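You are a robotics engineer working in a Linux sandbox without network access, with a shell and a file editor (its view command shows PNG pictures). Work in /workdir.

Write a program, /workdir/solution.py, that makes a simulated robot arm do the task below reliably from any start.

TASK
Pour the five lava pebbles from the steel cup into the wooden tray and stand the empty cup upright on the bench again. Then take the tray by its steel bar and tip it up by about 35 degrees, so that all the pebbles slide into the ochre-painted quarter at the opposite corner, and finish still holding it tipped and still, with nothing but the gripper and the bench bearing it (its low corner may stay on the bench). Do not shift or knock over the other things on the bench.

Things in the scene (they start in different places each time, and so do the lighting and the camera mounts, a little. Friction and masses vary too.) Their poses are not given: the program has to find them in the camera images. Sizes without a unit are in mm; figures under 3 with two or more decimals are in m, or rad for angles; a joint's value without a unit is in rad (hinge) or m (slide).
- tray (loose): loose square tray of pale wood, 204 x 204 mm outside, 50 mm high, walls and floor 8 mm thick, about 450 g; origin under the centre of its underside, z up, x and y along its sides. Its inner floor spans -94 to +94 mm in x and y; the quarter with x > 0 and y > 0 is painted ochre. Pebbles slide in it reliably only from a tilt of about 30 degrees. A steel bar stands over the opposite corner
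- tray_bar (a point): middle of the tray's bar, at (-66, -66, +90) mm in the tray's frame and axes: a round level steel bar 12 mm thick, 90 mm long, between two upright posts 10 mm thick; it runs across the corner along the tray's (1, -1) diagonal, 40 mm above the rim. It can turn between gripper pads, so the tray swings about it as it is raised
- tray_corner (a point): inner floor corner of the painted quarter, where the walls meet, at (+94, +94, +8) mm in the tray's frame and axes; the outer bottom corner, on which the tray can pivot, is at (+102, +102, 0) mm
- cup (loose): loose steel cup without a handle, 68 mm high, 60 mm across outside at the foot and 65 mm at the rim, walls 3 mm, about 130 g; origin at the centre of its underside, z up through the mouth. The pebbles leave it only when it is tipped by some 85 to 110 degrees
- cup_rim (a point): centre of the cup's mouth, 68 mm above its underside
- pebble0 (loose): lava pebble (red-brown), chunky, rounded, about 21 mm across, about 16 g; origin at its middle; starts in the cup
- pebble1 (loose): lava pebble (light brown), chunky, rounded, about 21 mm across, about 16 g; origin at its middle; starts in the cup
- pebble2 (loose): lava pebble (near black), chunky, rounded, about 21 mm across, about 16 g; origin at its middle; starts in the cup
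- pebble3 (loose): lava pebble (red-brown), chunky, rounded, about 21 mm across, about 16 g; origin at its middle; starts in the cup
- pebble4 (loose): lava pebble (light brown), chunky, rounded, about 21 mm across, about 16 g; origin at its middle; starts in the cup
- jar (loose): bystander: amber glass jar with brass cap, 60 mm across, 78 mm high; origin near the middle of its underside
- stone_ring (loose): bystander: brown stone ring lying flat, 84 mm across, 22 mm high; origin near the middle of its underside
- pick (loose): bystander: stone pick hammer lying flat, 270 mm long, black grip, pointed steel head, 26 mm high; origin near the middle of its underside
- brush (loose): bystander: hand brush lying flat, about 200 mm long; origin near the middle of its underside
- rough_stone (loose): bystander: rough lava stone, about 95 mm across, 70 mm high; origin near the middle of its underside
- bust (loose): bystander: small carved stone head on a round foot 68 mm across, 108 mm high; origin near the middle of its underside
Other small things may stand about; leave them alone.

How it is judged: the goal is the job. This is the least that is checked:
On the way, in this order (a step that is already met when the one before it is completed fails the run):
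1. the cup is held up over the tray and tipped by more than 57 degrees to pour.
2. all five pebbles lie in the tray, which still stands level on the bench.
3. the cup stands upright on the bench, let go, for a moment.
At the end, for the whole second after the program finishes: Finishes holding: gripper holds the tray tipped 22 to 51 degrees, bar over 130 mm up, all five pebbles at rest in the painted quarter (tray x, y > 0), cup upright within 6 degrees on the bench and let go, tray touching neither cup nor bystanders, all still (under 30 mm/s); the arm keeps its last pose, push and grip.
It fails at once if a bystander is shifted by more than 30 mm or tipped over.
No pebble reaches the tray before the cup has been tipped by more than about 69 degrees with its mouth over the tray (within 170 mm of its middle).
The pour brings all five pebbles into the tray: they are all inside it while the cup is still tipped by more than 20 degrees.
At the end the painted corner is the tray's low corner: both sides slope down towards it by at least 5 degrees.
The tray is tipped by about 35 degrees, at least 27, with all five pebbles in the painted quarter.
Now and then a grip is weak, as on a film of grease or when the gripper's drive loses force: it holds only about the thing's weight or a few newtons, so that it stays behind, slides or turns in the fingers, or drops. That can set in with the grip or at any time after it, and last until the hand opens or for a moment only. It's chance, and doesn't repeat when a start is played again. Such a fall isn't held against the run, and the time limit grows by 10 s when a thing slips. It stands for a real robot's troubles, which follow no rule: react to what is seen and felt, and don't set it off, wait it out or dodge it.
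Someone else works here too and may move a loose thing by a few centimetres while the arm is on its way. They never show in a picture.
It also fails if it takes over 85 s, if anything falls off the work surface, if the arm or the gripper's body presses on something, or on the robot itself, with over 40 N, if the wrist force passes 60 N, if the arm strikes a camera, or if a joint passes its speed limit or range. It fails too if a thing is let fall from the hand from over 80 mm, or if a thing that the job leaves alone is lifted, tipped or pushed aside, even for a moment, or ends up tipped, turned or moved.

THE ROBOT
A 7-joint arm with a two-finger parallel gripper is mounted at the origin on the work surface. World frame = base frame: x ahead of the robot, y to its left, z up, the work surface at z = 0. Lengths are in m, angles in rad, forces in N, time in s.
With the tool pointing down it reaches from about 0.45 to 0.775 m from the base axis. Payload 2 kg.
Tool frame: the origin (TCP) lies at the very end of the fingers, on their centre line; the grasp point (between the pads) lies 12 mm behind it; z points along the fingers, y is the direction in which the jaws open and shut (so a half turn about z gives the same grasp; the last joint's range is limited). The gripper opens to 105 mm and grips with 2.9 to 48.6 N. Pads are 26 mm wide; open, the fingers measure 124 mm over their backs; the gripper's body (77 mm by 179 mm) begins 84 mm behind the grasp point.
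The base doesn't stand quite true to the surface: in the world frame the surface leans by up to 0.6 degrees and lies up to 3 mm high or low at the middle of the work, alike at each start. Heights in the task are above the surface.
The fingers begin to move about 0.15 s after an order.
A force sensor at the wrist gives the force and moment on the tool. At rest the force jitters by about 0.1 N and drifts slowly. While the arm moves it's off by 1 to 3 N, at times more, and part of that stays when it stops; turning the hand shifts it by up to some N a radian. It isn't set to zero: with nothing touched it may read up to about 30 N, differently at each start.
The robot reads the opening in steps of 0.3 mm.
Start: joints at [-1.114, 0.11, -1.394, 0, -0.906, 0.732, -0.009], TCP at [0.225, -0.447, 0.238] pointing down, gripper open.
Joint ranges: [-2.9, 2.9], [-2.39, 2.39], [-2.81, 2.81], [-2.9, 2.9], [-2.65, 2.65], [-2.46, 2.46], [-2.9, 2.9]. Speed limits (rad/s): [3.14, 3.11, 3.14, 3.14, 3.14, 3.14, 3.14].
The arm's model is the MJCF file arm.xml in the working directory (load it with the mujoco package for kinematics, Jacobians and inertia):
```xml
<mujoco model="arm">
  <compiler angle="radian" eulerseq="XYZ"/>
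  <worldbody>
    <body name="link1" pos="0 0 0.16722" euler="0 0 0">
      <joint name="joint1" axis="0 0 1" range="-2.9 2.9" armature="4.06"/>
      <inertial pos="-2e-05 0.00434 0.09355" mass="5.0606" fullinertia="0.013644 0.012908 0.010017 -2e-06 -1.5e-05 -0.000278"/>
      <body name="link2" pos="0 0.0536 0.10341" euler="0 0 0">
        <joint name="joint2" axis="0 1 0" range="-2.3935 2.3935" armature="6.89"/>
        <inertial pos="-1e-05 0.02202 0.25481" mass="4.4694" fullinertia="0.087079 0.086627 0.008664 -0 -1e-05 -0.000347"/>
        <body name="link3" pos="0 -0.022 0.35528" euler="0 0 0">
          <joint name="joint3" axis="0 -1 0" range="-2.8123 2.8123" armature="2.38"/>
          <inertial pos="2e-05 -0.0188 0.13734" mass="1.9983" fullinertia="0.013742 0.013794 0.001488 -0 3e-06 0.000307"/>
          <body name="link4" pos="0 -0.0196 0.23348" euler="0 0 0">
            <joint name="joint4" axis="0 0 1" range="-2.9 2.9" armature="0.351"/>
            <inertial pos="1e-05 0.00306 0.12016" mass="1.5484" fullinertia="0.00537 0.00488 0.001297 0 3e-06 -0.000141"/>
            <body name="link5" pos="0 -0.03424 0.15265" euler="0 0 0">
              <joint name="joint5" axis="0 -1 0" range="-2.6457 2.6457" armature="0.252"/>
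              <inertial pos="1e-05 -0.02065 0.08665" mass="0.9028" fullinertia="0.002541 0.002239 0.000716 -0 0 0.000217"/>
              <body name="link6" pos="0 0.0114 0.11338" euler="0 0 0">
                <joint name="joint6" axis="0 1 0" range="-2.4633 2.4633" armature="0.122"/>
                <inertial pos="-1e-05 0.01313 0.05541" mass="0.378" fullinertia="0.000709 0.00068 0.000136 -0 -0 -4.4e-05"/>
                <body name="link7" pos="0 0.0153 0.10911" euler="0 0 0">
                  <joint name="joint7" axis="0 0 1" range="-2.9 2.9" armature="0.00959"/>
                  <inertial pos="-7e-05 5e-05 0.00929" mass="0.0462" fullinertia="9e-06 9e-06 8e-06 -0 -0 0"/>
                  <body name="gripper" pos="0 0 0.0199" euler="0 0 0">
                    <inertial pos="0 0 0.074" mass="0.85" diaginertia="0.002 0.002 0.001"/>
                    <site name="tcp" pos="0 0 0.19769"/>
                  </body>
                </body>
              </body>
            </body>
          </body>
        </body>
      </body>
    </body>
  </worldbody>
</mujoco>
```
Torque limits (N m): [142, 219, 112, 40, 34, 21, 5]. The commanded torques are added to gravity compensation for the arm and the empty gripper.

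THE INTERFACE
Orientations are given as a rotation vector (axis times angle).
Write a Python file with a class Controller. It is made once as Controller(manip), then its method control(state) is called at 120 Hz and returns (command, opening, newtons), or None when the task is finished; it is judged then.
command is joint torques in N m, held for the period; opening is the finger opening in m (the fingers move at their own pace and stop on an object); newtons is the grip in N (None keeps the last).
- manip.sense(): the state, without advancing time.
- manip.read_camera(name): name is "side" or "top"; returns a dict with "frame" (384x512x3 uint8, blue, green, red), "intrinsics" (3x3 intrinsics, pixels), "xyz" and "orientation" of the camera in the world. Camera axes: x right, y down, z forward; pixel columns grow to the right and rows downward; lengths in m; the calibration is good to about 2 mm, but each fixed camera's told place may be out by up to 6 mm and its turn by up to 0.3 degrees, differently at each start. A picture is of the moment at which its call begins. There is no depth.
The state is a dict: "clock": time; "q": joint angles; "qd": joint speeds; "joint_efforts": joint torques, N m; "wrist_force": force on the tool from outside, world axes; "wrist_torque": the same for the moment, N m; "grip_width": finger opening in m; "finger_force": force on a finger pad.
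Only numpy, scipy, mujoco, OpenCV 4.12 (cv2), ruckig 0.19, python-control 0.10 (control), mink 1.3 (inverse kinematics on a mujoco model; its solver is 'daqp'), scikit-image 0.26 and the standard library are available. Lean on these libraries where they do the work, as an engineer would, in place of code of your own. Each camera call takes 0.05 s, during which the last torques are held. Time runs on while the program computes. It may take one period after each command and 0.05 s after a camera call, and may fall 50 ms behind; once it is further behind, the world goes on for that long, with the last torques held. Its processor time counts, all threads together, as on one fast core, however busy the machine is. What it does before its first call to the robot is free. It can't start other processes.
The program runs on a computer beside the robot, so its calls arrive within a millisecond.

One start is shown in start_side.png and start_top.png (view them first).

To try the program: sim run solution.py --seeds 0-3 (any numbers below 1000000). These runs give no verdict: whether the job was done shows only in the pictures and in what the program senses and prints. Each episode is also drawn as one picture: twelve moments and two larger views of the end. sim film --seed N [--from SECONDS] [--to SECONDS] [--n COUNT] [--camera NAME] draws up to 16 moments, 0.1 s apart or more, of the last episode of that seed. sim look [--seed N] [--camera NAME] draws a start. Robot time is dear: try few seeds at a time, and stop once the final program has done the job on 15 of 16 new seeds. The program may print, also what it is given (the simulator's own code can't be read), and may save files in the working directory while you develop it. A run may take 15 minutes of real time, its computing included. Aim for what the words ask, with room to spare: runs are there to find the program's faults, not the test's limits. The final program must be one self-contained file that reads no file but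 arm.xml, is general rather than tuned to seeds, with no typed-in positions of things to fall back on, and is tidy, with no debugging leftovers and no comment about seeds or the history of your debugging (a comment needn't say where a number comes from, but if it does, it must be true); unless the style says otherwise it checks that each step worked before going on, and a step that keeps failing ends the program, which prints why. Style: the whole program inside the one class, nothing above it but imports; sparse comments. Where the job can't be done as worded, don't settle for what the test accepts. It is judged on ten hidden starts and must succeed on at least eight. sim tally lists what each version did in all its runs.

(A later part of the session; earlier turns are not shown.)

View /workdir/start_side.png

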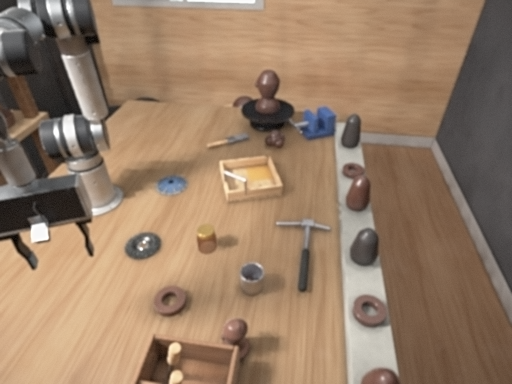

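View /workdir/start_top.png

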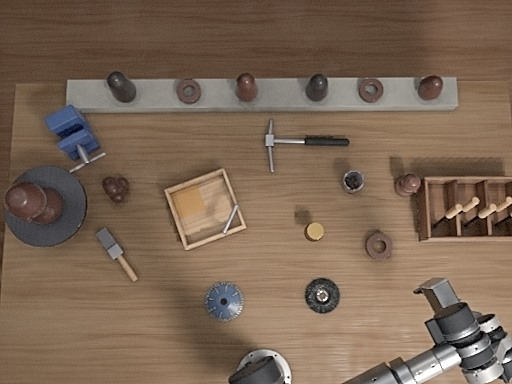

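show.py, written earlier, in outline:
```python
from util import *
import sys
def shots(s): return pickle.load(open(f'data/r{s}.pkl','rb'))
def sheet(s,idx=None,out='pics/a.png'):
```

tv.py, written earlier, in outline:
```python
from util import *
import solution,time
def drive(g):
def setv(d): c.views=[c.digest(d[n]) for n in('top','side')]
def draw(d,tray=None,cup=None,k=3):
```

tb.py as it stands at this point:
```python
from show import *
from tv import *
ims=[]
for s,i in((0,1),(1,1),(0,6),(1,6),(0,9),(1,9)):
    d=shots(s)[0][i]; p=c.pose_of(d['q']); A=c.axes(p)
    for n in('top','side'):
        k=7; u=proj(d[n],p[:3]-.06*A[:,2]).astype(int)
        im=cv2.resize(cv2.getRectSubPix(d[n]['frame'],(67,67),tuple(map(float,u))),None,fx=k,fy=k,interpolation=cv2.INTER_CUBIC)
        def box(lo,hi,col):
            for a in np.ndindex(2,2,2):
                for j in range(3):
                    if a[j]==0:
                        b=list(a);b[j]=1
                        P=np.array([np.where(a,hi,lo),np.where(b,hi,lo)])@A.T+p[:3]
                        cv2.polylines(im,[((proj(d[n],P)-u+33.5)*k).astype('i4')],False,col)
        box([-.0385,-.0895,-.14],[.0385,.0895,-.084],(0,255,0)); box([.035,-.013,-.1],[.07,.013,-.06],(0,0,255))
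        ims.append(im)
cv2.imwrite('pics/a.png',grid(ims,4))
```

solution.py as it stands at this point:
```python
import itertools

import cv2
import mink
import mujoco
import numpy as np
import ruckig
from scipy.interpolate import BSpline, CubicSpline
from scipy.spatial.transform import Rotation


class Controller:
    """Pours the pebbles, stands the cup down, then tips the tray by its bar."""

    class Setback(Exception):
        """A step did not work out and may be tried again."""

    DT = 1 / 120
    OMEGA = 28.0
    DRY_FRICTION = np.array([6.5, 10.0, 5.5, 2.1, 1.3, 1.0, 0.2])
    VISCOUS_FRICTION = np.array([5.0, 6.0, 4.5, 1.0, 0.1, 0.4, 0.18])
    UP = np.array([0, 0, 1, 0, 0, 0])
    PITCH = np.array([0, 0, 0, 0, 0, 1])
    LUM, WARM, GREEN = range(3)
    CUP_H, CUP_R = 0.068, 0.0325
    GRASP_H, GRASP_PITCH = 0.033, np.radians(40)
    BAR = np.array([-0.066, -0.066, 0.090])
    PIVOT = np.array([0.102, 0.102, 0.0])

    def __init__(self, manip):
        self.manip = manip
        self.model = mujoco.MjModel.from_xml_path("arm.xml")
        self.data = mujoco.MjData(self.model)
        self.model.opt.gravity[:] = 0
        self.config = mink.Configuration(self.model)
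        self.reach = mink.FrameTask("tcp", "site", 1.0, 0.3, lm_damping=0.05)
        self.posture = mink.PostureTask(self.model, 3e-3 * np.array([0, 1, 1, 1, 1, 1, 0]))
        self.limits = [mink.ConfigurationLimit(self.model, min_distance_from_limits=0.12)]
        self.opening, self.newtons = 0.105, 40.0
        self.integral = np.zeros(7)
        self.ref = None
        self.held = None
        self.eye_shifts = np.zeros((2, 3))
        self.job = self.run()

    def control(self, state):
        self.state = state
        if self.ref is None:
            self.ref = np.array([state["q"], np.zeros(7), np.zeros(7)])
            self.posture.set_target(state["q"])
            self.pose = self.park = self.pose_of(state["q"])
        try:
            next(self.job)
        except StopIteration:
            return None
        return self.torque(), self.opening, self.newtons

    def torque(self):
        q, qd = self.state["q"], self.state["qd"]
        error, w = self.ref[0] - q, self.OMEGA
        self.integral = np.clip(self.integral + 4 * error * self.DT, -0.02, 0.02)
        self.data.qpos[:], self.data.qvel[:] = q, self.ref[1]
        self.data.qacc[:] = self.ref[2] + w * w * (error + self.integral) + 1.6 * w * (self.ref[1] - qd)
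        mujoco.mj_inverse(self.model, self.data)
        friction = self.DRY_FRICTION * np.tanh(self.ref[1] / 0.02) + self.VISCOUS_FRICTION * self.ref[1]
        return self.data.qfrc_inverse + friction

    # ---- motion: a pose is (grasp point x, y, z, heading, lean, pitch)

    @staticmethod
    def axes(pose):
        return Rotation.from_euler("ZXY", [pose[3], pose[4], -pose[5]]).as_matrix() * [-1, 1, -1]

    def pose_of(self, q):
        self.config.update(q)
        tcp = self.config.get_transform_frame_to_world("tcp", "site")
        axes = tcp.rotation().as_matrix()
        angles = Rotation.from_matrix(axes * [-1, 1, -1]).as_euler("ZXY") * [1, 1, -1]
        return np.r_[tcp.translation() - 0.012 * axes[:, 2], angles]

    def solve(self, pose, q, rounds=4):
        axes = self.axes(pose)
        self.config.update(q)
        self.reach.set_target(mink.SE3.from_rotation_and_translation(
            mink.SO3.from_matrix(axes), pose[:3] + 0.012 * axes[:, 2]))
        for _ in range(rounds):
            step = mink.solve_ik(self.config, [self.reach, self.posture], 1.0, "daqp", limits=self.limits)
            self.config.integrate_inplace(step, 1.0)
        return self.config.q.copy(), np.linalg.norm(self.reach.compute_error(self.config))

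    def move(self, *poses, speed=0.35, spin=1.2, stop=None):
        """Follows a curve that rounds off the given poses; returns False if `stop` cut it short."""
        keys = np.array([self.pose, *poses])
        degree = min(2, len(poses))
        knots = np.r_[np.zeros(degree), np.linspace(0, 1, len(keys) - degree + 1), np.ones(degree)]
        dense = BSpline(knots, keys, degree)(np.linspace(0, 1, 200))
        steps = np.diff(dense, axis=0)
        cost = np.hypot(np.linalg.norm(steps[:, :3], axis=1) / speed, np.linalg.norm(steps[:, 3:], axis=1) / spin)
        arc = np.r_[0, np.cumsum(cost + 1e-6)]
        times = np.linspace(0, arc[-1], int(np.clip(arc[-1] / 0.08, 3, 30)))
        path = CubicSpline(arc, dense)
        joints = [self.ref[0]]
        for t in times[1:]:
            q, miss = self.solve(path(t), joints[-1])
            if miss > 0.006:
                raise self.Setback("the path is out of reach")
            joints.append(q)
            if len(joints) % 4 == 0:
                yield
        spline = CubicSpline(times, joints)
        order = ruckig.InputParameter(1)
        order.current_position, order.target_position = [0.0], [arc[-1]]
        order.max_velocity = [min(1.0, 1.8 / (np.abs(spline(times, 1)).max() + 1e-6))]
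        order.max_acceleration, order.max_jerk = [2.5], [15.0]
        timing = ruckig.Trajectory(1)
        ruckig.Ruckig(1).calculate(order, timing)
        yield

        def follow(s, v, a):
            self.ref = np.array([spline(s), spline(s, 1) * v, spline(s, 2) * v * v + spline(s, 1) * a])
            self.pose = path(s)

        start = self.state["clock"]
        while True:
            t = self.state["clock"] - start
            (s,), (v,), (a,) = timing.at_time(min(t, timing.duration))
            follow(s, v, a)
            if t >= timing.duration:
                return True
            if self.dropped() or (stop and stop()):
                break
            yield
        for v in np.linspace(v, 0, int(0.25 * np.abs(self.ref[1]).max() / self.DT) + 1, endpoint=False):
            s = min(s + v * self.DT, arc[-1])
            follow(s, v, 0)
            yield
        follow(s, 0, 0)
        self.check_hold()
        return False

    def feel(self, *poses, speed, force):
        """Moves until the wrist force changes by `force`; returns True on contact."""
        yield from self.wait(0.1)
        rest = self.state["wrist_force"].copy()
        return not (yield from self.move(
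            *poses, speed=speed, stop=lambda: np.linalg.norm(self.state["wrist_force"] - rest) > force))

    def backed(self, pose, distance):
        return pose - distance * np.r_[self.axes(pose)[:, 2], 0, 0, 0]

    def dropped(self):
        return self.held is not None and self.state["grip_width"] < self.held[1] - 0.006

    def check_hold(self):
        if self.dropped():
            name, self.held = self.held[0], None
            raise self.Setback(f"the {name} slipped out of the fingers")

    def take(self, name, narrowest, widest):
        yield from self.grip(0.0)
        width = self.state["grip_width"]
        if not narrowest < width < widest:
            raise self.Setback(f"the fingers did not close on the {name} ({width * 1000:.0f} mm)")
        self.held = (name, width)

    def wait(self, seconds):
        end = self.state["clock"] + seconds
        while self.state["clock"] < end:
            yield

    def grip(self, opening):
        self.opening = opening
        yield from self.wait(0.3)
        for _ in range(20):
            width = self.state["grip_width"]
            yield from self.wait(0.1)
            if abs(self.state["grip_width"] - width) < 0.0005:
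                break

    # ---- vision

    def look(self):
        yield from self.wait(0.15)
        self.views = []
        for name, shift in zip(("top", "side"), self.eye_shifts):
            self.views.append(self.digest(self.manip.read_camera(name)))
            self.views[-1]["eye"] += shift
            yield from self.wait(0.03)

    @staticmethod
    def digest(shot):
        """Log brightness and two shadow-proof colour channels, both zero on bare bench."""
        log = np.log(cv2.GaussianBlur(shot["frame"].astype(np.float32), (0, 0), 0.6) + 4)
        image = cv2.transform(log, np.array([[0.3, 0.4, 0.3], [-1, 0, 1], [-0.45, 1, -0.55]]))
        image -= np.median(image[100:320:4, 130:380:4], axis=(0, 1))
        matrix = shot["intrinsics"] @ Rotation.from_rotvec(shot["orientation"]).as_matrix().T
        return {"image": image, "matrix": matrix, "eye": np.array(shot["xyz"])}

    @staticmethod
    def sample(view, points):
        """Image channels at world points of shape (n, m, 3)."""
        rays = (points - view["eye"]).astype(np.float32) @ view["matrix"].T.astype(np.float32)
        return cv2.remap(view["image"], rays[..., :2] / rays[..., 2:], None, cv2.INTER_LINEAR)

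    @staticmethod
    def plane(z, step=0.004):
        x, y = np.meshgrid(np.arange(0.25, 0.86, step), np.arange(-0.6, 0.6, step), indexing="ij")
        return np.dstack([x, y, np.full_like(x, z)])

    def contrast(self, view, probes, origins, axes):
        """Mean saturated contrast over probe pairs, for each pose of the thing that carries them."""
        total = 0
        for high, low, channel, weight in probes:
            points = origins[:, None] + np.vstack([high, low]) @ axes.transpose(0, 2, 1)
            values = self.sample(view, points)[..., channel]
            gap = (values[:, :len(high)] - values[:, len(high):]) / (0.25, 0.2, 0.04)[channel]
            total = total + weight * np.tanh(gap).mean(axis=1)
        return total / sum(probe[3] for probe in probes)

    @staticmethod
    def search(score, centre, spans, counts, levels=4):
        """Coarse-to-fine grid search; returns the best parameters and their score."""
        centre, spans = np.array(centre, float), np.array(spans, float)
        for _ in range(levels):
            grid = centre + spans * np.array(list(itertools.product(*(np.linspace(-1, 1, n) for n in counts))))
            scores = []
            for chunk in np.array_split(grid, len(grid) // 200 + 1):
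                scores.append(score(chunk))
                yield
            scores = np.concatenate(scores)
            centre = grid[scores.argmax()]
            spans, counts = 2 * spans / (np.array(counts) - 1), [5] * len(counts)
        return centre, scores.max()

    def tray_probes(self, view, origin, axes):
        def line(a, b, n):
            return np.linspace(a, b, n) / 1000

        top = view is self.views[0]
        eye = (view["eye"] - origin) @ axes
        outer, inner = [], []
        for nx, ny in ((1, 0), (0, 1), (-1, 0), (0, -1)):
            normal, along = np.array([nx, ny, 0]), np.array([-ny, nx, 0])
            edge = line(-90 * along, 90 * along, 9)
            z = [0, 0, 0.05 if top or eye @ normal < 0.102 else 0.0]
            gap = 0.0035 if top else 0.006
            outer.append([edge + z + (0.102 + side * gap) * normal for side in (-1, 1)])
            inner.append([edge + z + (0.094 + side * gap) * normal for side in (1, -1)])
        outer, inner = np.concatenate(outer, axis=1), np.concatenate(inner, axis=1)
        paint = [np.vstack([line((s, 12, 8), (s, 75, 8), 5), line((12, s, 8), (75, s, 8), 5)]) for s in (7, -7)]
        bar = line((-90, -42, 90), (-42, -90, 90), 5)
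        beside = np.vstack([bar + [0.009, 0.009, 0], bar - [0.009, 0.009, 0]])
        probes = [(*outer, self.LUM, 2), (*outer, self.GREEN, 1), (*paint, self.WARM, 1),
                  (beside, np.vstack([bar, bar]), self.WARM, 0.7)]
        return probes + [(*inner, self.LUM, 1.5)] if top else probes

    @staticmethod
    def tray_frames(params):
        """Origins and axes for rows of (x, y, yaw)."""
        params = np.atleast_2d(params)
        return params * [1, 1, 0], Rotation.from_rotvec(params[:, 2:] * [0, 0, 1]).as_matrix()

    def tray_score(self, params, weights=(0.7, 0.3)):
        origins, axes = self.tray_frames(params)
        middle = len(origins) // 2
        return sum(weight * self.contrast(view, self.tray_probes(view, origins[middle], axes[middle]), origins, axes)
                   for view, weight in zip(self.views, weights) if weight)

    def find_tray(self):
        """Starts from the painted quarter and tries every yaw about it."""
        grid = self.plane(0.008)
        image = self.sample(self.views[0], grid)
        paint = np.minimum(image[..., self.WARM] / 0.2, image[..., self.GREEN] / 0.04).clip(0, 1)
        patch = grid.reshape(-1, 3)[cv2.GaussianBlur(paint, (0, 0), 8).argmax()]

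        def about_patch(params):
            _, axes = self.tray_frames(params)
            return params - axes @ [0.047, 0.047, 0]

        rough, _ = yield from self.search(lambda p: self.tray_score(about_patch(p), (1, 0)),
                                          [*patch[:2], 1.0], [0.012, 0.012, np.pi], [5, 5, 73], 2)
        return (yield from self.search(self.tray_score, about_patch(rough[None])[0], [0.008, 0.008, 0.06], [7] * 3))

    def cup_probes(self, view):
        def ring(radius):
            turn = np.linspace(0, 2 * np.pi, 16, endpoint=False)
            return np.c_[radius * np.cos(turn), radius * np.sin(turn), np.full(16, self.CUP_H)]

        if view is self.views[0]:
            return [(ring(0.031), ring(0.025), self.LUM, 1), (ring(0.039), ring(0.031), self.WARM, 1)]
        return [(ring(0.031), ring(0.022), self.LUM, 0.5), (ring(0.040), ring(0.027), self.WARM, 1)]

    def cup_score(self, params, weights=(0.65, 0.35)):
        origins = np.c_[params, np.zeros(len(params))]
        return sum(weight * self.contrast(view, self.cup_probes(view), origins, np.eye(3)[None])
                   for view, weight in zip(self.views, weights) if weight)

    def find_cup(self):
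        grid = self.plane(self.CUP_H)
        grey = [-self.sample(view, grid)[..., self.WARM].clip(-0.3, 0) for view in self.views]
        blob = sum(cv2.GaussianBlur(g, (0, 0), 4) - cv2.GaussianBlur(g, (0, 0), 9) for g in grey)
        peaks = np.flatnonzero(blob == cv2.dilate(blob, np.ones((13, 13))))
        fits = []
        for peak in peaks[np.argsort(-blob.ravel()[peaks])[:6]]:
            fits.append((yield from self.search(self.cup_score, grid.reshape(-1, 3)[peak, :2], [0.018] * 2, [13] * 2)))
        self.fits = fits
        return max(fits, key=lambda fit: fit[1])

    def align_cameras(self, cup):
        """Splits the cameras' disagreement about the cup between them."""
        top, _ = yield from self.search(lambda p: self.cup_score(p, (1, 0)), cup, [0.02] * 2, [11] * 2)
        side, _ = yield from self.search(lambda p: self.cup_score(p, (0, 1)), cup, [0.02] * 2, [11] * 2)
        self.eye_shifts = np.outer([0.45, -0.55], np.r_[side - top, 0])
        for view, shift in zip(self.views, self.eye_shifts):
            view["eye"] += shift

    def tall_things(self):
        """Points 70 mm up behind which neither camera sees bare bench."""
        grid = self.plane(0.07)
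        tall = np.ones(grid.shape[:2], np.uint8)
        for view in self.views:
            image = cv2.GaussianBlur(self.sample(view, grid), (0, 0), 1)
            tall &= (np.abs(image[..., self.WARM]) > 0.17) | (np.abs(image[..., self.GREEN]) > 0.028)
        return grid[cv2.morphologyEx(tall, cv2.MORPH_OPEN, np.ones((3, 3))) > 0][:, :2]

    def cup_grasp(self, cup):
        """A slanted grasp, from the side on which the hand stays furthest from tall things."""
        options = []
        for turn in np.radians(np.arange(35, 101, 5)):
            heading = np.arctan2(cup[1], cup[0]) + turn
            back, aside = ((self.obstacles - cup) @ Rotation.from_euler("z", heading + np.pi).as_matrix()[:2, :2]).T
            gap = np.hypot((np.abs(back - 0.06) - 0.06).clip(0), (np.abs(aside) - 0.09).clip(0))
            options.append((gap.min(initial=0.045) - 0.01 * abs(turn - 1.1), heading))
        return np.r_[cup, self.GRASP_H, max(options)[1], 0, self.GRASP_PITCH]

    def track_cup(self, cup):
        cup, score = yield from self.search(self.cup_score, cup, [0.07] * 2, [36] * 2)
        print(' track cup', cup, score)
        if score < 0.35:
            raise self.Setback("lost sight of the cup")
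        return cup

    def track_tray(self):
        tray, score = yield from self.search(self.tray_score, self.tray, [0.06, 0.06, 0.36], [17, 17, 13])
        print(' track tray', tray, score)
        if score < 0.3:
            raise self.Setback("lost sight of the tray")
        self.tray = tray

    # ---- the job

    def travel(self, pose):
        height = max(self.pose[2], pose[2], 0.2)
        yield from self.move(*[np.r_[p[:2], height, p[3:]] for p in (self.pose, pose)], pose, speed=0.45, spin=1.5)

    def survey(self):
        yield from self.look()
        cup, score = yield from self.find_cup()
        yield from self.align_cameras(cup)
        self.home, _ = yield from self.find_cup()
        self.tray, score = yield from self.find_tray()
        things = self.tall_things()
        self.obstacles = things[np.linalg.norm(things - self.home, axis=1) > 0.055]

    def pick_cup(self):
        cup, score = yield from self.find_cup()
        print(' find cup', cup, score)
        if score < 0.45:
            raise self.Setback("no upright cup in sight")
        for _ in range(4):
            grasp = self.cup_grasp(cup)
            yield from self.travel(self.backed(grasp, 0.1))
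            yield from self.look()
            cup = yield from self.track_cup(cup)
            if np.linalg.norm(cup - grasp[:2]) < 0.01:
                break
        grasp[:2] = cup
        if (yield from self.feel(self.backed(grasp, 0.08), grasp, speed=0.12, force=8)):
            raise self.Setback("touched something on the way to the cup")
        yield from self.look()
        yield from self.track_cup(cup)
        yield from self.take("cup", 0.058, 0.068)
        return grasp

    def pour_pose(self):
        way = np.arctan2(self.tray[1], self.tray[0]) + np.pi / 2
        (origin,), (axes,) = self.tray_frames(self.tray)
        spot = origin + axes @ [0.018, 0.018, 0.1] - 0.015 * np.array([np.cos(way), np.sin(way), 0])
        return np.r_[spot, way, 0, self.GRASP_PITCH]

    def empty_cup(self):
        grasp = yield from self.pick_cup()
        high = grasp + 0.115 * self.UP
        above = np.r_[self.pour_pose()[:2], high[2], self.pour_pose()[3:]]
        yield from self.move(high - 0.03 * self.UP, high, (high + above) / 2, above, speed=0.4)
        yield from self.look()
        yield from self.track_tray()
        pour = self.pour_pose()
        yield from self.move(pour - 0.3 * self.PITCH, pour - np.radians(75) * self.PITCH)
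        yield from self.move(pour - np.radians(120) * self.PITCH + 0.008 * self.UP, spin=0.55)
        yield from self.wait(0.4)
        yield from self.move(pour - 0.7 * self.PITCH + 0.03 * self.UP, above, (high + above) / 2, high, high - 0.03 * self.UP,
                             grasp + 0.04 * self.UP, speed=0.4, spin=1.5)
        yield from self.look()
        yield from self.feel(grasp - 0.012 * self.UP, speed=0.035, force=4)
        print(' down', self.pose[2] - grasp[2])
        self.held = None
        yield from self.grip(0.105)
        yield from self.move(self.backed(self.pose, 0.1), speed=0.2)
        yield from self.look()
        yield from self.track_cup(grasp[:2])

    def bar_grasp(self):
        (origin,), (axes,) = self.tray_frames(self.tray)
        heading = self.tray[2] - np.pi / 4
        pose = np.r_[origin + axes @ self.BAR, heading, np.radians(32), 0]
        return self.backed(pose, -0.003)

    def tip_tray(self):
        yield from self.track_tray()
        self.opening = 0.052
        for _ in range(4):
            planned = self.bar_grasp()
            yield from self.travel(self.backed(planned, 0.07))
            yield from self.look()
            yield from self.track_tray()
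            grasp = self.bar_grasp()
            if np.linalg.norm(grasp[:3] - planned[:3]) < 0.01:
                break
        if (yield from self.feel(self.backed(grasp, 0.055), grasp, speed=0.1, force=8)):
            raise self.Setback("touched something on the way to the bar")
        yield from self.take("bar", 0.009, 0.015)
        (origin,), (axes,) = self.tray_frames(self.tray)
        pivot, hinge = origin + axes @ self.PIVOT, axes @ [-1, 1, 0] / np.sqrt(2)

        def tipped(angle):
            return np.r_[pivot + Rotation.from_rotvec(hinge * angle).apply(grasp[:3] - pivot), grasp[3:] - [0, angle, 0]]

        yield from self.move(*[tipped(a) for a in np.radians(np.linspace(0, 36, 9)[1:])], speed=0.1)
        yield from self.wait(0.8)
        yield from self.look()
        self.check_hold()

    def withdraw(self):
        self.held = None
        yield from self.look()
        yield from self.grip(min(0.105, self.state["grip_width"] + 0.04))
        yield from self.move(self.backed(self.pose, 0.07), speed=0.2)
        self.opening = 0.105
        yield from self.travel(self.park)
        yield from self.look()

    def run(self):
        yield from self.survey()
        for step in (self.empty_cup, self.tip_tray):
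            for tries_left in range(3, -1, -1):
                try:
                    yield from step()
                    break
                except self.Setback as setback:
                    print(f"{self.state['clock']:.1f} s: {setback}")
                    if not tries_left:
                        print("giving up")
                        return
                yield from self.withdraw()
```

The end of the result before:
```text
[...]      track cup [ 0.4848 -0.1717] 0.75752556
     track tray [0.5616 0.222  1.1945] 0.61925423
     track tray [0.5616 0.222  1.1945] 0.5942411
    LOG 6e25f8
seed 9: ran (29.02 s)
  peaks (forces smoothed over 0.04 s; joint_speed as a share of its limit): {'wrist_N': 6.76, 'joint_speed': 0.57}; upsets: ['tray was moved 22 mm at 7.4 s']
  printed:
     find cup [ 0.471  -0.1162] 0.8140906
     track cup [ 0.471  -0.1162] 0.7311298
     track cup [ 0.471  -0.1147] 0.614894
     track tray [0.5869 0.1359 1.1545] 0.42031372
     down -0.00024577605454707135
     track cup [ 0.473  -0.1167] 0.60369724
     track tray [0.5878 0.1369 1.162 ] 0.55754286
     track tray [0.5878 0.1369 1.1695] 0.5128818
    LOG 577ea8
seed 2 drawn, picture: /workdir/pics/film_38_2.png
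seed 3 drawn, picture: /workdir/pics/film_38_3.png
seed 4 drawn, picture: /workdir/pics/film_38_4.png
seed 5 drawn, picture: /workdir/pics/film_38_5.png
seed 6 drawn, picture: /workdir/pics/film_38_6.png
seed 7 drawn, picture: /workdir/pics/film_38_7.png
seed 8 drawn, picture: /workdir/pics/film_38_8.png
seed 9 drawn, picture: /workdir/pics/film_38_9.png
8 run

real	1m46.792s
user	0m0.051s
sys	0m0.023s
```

```bash
cd /workdir; cat > t2.py <<'E'
from show import *
import sys
ims=[]
for s in range(int(sys.argv[1]),int(sys.argv[2])+1):
    S,L=shots(s)
    for i in (-3,-1):
        d=S[i]; u=proj(d['top'],[.57,.19,0]).astype(int); im=cv2.resize(d['top']['frame'][u[1]-55:u[1]+55,u[0]-55:u[0]+55],None,fx=4,fy=4,interpolation=cv2.INTER_CUBIC)
        cv2.putText(im,f"{s}",(5,20),0,.7,(255,255,255),2); ims.append(im)
cv2.imwrite('pics/a.png',grid(ims,4))
E
python t2.py 2 9; python -c "
from show import *
plot(8)"
```

View /workdir/pics/a.png

View /workdir/pics/b.png

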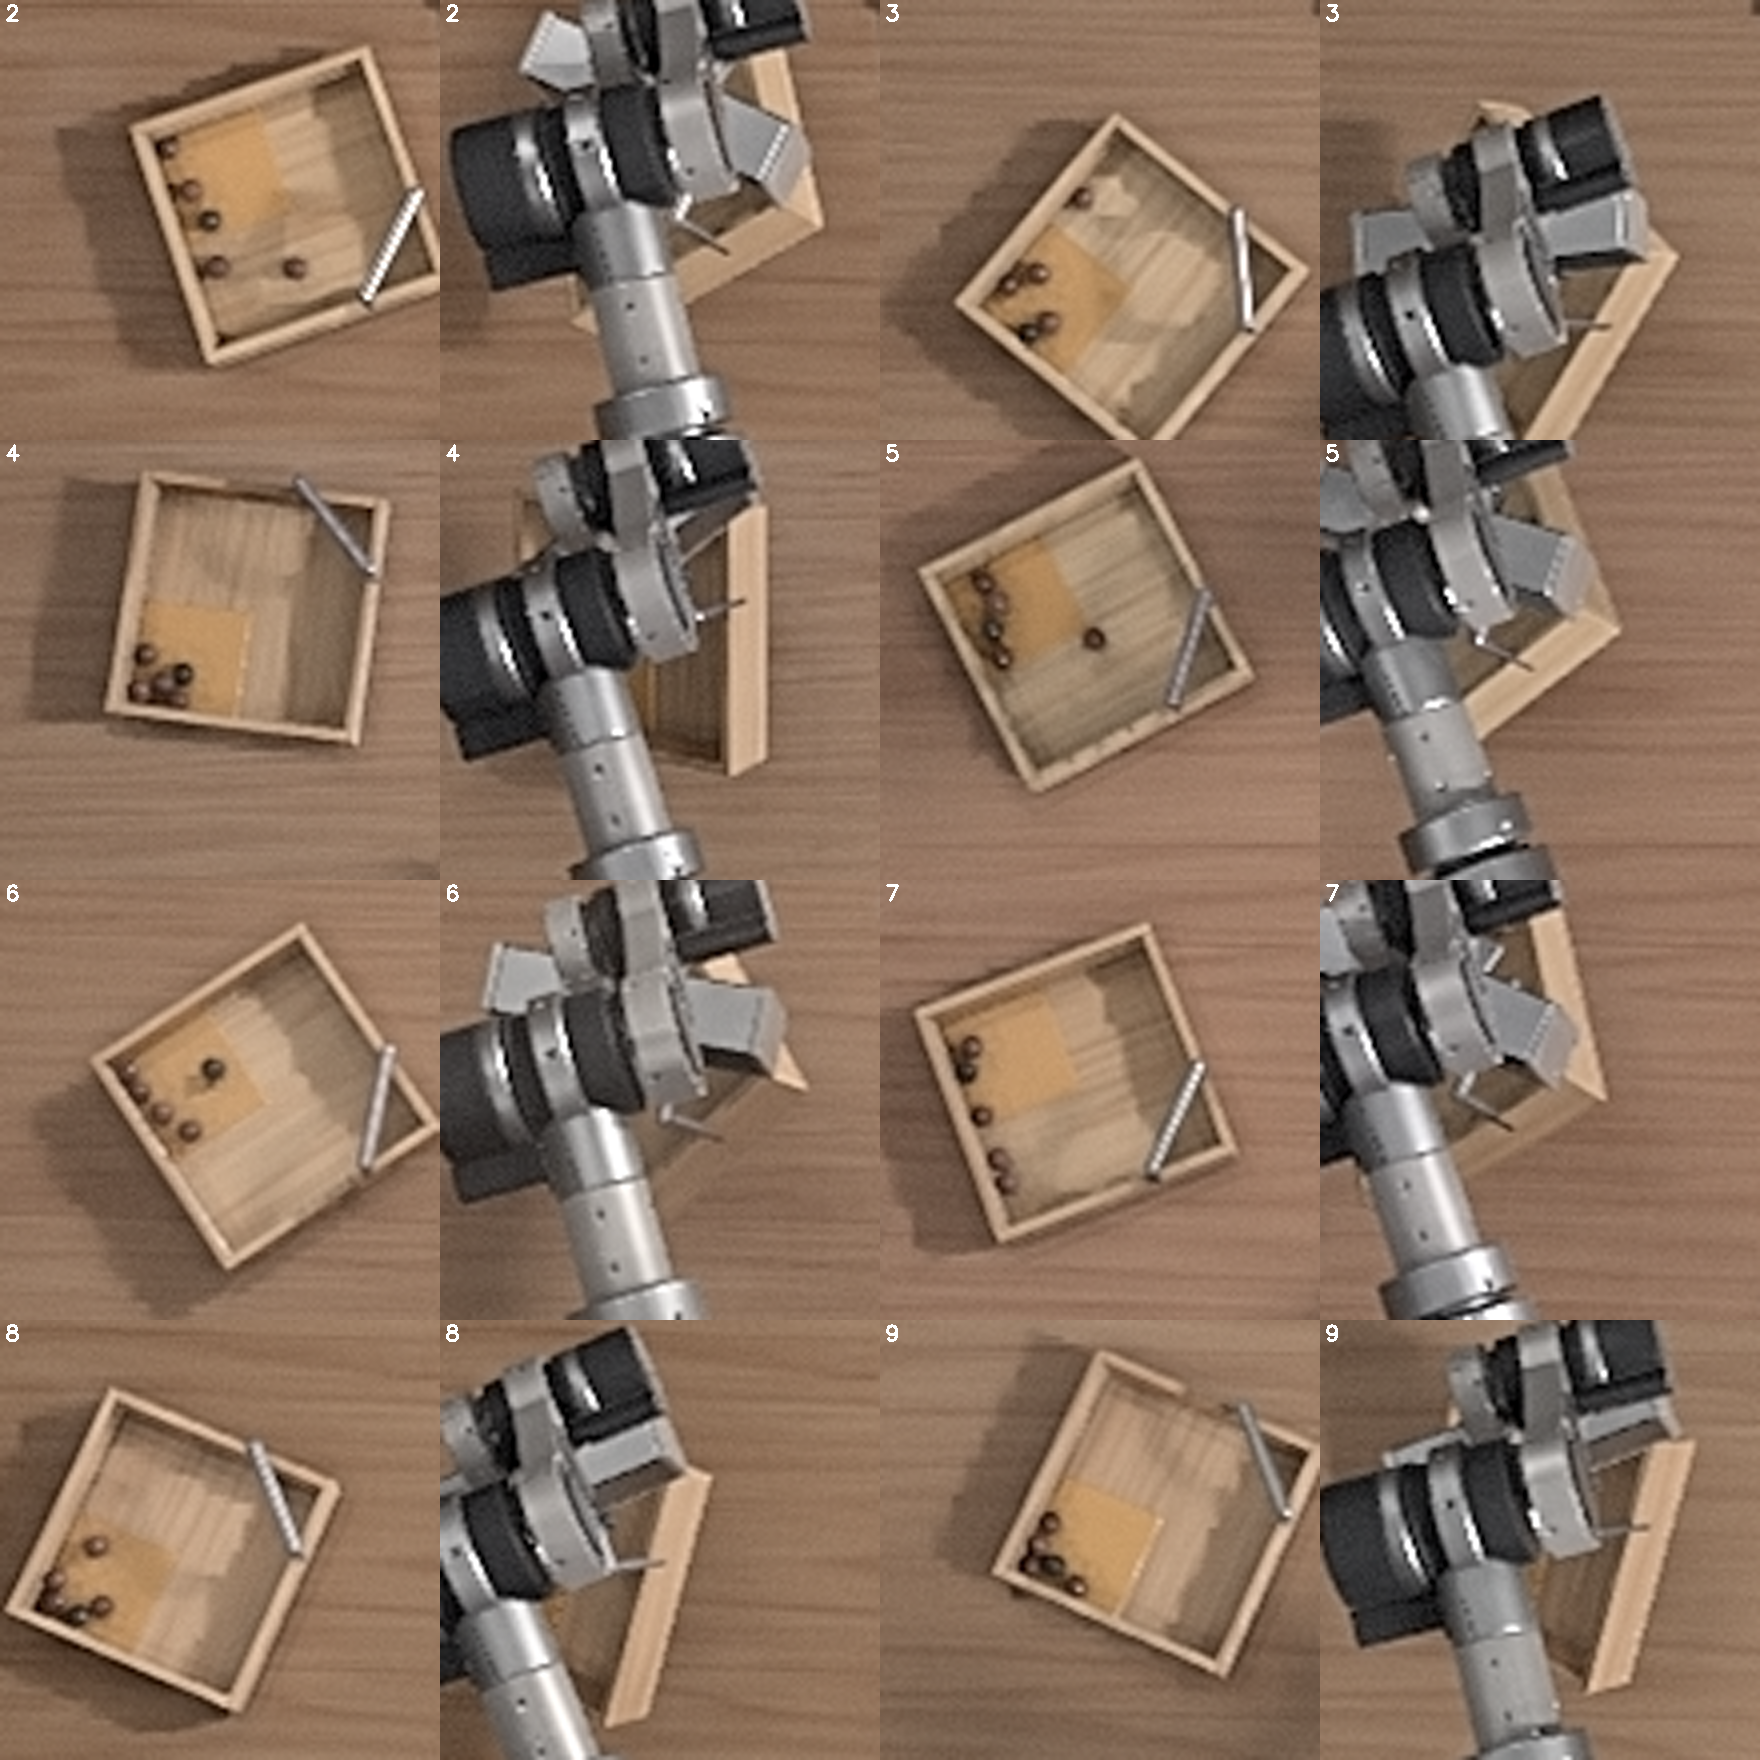

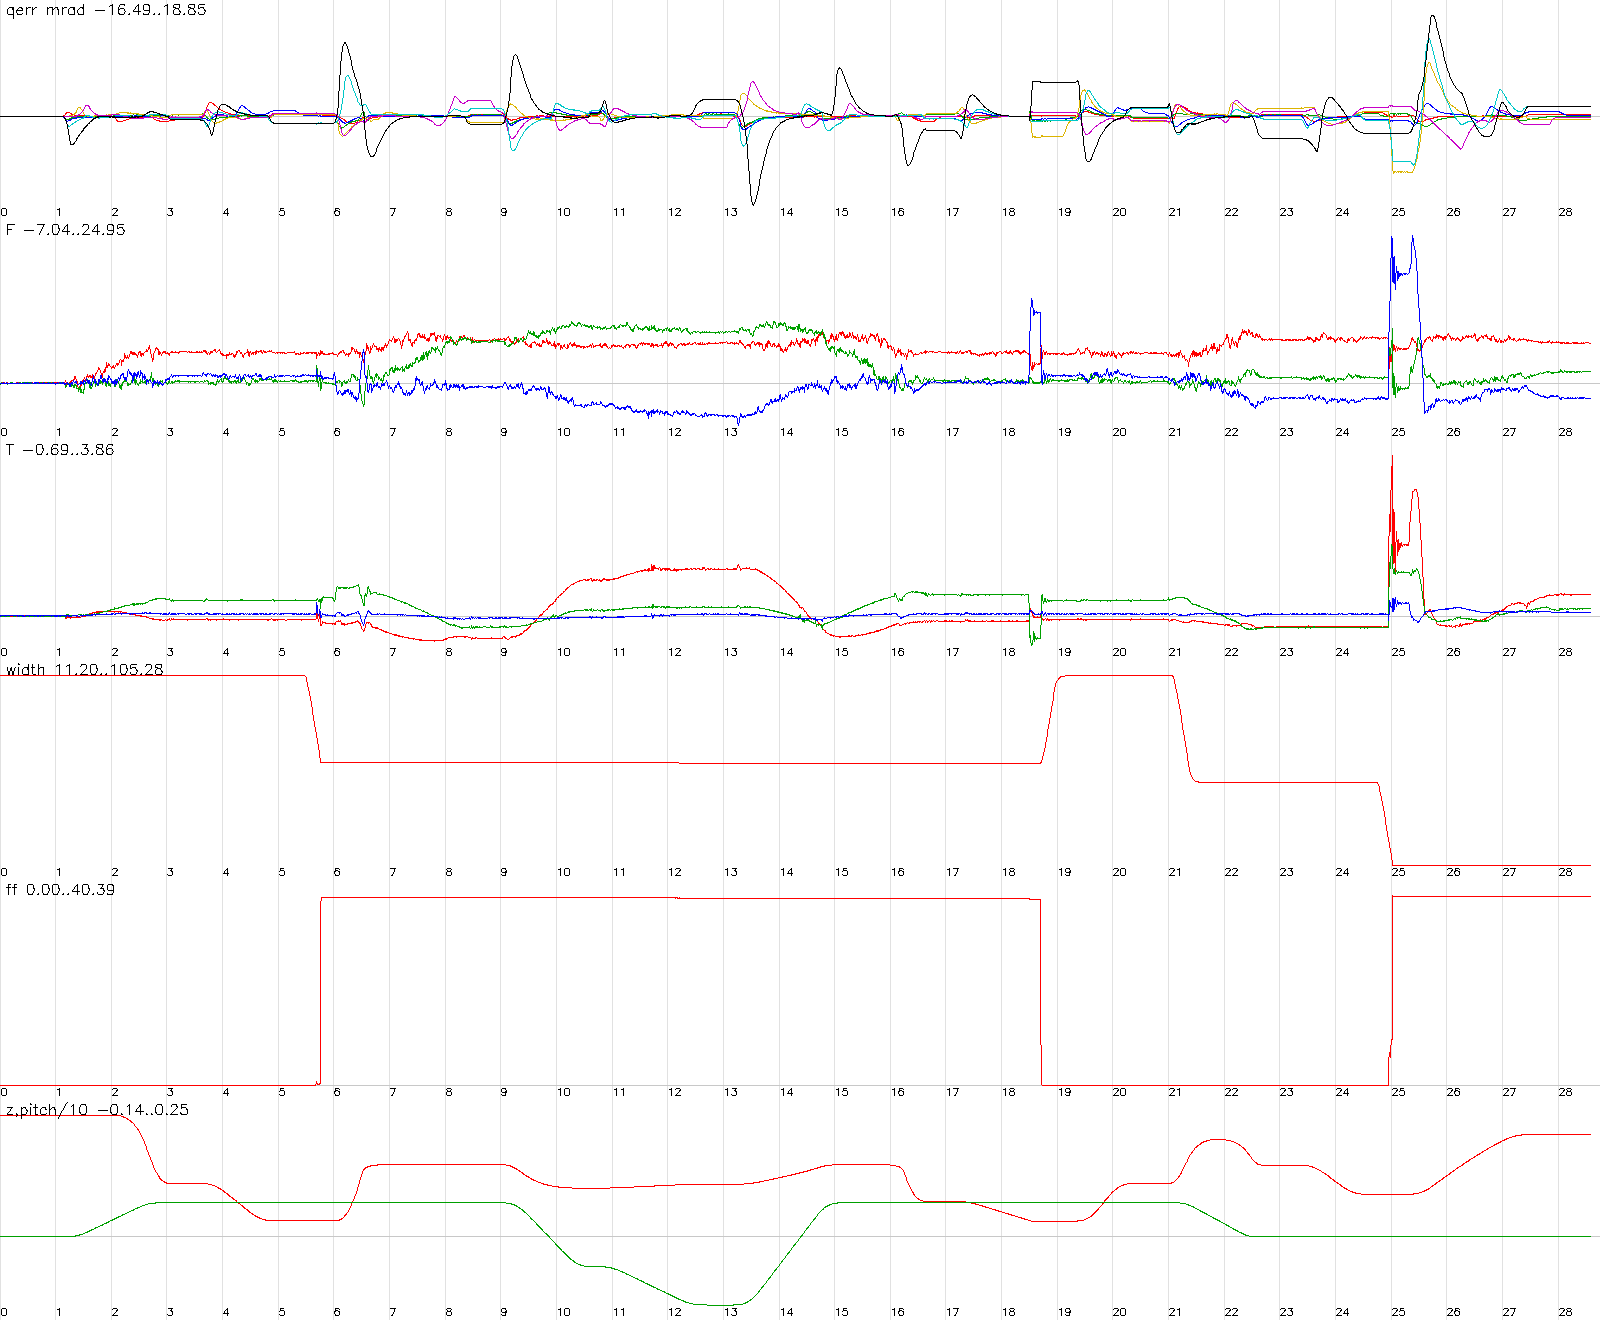

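```bash
cd /workdir; cat > occ.py <<'E'
from show import *
from tv import *
q0=np.array([-1.114,0.11,-1.394,0,-0.906,0.732,-0.009]); c.posture.set_target(q0)
def mask(q,cam):
    c.config.update(q); D=c.config.data; X=D.xpos; R=D.xmat.reshape(-1,3,3); im=np.zeros((384,512),'u1')
    def cap(a,b,r):
        for p in np.linspace(a,b,12):
            cv2.circle(im,tuple(proj(cam,p).round().astype(int)),int(round(r*479/np.linalg.norm(p-cam['xyz']))),255,-1)
    cap(X[3],X[4],.046);cap(X[4],X[5]+.034*R[4][:,1],.032);cap(X[5]-.02*R[5][:,1],X[5]+.055*R[5][:,1],.04);cap(X[5],X[6],.03);cap(X[6]-.02*R[6][:,1],X[6]+.04*R[6][:,1],.034);cap(X[7]-.08*R[7][:,2],X[7]+.05*R[7][:,2],.026)
    p=c.pose_of(q);A=c.axes(p)
    for lo,hi in(([-.024,-.086,-.145],[.024,.086,-.088]),([-.058,-.013,-.105],[0,.013,-.08]),([-.013,-.018,-.09],[.013,.018,.012])):
        P=np.array([np.where(a,hi,lo) for a in np.ndindex(2,2,2)])@A.T+p[:3]; cv2.fillConvexPoly(im,cv2.convexHull(proj(cam,P).round().astype('i4')),255)
    return im
if __name__=='__main__':
  ims=[]
  for s in(0,1,2,3):
    d=shots(s)[0][-1]; m=mask(d['q'],d['top']); im=d['top']['frame'].copy(); cv2.drawContours(im,cv2.findContours(m,0,1)[0],-1,(0,255,0)); ims.append(im[50:300,80:330])
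  cv2.imwrite('pics/a.png',cv2.resize(np.hstack(ims),None,fx=1.7,fy=1.7))
  cam=load(0)['top']; r=np.radians
  t=np.linspace(-.083,.083,12)
  corner=np.array([[x,y,.018] for x in(.045,.064,.083) for y in(.045,.064,.083)])
  wall=np.array([[.083,y,.018] for y in t[:6]]+[[y,.083,.018] for y in t[:6]])
  for xy,yaw in [((.58,.15),.05),((.54,.21),.3),((.6,.2),.5),((.55,.15),.8),((.6,.2),1.),((.55,.2),1.25),((.58,.14),1.5)]:
    (o,),(A,)=c.tray_frames([*xy,yaw]); piv=o+A@c.PIVOT; T=Rot.from_rotvec(A@[-1,1,0]/2**.5*r(36)).as_matrix(); W=lambda P:(P-c.PIVOT)@A.T@T.T+piv
    print(xy,yaw)
    for l0 in(-15,0,15):
      row=''
      for pit in(-35,-25,-12,0,12,25,35):
        q=q0.copy();q[0]=.3; q,e=c.solve(np.r_[W(c.BAR),yaw-np.pi/4,r(l0-36),r(pit)],q,40); m=mask(q,cam)
        f=lambda P:(m[tuple(proj(cam,W(P)).round().astype(int).T[::-1])]==0).mean()
        row+=' %3d/%3d%s'%(100*f(corner),100*f(wall),'!' if e>.003 or abs(q[3])>1.4 else ' ')
      print('  %3d'%l0,row)
E
python occ.py
```

View /workdir/pics/a.png

```text
(0.58, 0.15) 0.05
  -15    0/ 50!   0/ 50!   0/ 50!  11/ 91!  11/100   44/ 91   55/ 83 
    0  100/ 50!  33/ 66   11/ 33!  11/ 66    0/100   11/ 83   33/ 66 
   15  100/ 50  100/ 50    0/ 25   11/ 41    0/100   11/ 83   11/ 58 
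(0.54, 0.21) 0.3
  -15    0/ 25!   0/ 25   33/ 83!  11/100   11/100   44/ 91   55/ 83 
    0   33/ 50    0/ 16!  66/ 33   22/100    0/100   11/ 83   33/ 66 
   15  100/ 50   44/ 58   11/ 25   22/ 83    0/100   11/ 75   11/ 58 
(0.6, 0.2) 0.5
  -15    0/ 41!  55/ 25!  33/ 83!  66/ 91!  11/100   11/100   22/ 91 
    0    0/  0!  33/  8!  88/ 66!  66/ 83   11/100    0/100    0/ 83 
   15  100/ 50!   0/  0!  66/  8   66/ 83   11/ 91    0/100    0/ 75 
(0.55, 0.15) 0.8
  -15  100/ 50! 100/ 58  100/ 75   66/ 83   11/100    0/100    0/ 83 
    0   33/ 50  100/ 50  100/ 58   66/ 83   11/ 91    0/100   11/ 83 
   15    0/  8   22/  0  100/ 58   66/ 66   11/ 75   11/100   33/ 83 
(0.6, 0.2) 1.0
  -15  100/ 50! 100/ 58! 100/ 58   88/ 75   33/ 91    0/100    0/100 
    0   88/ 50! 100/ 50! 100/ 50   88/ 66   33/ 91    0/ 91    0/ 91 
   15    0/ 25!  66/ 58  100/ 50   88/ 58   55/ 66    0/ 83   11/ 91 
(0.55, 0.2) 1.25
  -15  100/ 50  100/ 50  100/ 58   77/ 75   33/ 91    0/100    0/ 91 
    0  100/ 58  100/ 50  100/ 50   88/ 66   33/ 83    0/ 91   11/ 91 
   15  100/ 66  100/ 50  100/ 50   88/ 58   33/ 75    0/ 91   33/ 75 
(0.58, 0.14) 1.5
  -15  100/ 58  100/ 50  100/ 50   66/ 75   22/ 83   11/ 91   22/ 91 
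    0  100/ 58  100/ 50  100/ 50   66/ 58   33/ 75    0/ 91   33/ 83 
   15  100/ 66  100/ 50  100/ 50   66/ 58    0/100    0/ 58   22/ 66
```

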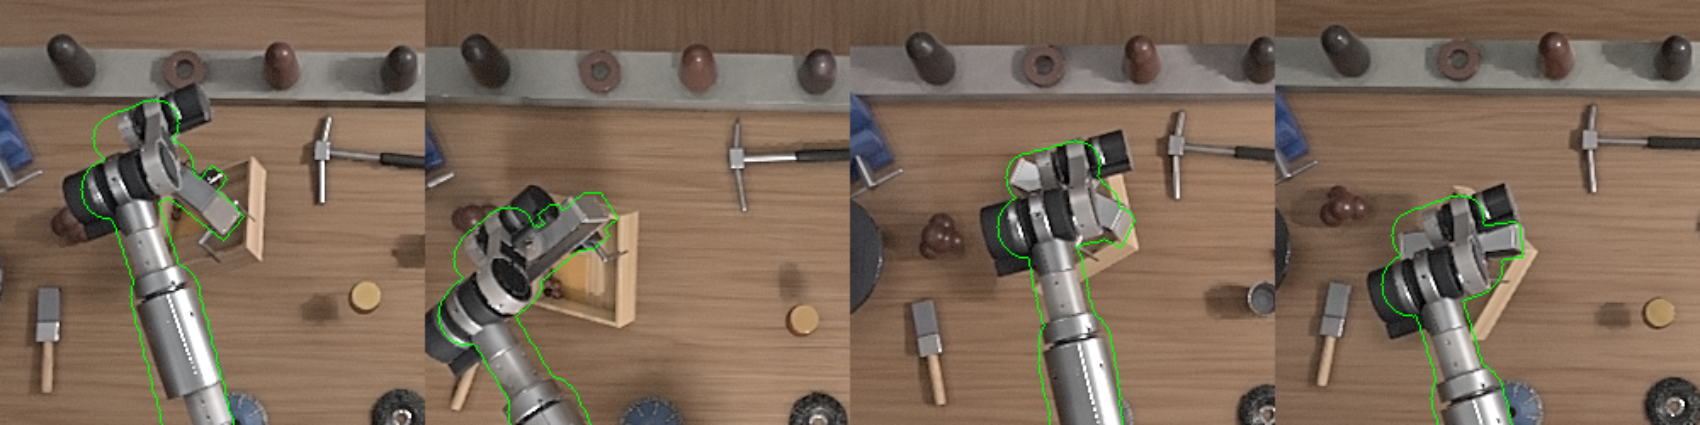

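```bash
cd /workdir; python - <<'E'
s=open('solution.py').read()
a=s.index('    # ---- the job')
s=s[:a]+'''    def find_pebbles(self, origin, axes):
        """Tray coordinates of the dark, reddish blobs on the floor that the top camera can see."""
        x, y = np.meshgrid(*[np.arange(-0.090, 0.091, 0.002)] * 2)
        floor = np.dstack([x, y, np.full_like(x, 0.016)])
        lum, warm, green = cv2.split(self.sample(self.views[0], origin + floor @ axes.T))
        grey = (cv2.GaussianBlur(warm, (0, 0), 1.5) < -0.17).astype(np.uint8)
        clear = cv2.dilate(grey, np.ones((7, 7))) == 0
        painted = (x > 0.003) & (y > 0.003)
        dark = cv2.morphologyEx(lum, cv2.MORPH_BLACKHAT, cv2.getStructuringElement(cv2.MORPH_ELLIPSE, (25, 25)))
        red = np.zeros_like(green)
        for part in (painted & clear, ~painted & clear):
            if part.any():
                red[part] = np.median(green[part]) - green[part]
        evidence = ((dark / 0.7).clip(0, 1) + (red / 0.05).clip(0, 1)) * clear / 2
        self.ev = evidence.copy(); self.vals = []
        disc = cv2.getStructuringElement(cv2.MORPH_ELLIPSE, (9, 9)).astype(np.float32)
        pebbles = []
        while len(pebbles) < 7:
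            match = cv2.filter2D(evidence, -1, disc / disc.sum(), borderType=cv2.BORDER_CONSTANT)
            _, best, _, (col, row) = cv2.minMaxLoc(match)
            self.vals.append(round(best, 2))
            if best < 0.36:
                break
            pebbles.append(floor[row, col, :2])
            cv2.circle(evidence, (col, row), 6, 0, -1)
        return np.reshape(pebbles, (-1, 2))

'''+s[a:]
open('solution.py','w').write(s)
E
cat > tp.py <<'E'
from show import *
from tv import *
import sys
ims=[]
def panel(d,o,A,s):
    P=c.find_pebbles(o,A); x,y=np.meshgrid(*[np.arange(-.09,.091,.002)]*2); uv=proj(d['top'],o+np.dstack([x,y,x*0+.016])@A.T+d['top']['xyz']-c.views[0]['eye']).astype('f4')
    im=np.hstack([cv2.remap(d['top']['frame'],uv,None,cv2.INTER_CUBIC),cv2.cvtColor((c.ev*255).astype('u1'),8)]); im=cv2.resize(im,None,fx=3,fy=3,interpolation=cv2.INTER_CUBIC)
    for p in P: cv2.circle(im,tuple(((p+.091)*1500).astype(int)),15,(0,255,0))
    cv2.putText(im,f"{s} n={len(P)}",(5,20),0,.7,(255,255,255),2); print(s,len(P),c.vals); return im
if __name__=='__main__':
  for s in range(10):
    d=shots(s)[0][8 if s<2 else -3]; setv(d); tr,_=drive(c.find_tray()); (o,),(A,)=c.tray_frames(tr); ims.append(panel(d,o,A,s))
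  cv2.imwrite('pics/a.png',grid(ims,3))
  for s in range(24):
    d=load(s); setv(d); tr,_=drive(c.find_tray()); (o,),(A,)=c.tray_frames(tr); c.find_pebbles(o,A); print(c.vals,end=' ')
E
python tp.py
```

View /workdir/pics/a.png

```text
0 7 [0.94, 0.84, 0.83, 0.77, 0.52, 0.42, 0.4]
1 7 [0.82, 0.8, 0.79, 0.72, 0.53, 0.47, 0.43]
2 6 [0.9, 0.85, 0.84, 0.83, 0.58, 0.41, 0.34]
3 6 [0.88, 0.83, 0.78, 0.59, 0.56, 0.45, 0.35]
4 7 [0.97, 0.79, 0.69, 0.65, 0.58, 0.55, 0.43]
5 7 [0.88, 0.83, 0.74, 0.7, 0.55, 0.41, 0.4]
6 5 [0.84, 0.82, 0.79, 0.77, 0.53, 0.34]
7 7 [0.96, 0.86, 0.85, 0.8, 0.52, 0.47, 0.46]
8 6 [0.92, 0.8, 0.71, 0.7, 0.61, 0.44, 0.31]
9 7 [0.93, 0.82, 0.8, 0.44, 0.43, 0.42, 0.41]
[0.38, 0.28] [0.48, 0.27] [0.36] [0.43, 0.32] [0.39, 0.34] [0.39, 0.37, 0.32] [0.33] [0.46, 0.29] [0.43, 0.3] [0.41, 0.35] [0.36, 0.25] [0.33] [0.53, 0.41, 0.37, 0.33] [0.51, 0.36, 0.34] [0.43, 0.38, 0.33] [0.5, 0.28] [0.47, 0.45, 0.32] [0.3] [0.28] [0.5, 0.46, 0.38, 0.36, 0.32] [0.53, 0.41, 0.41, 0.35] [0.35] [0.23] [0.4, 0.32]
```

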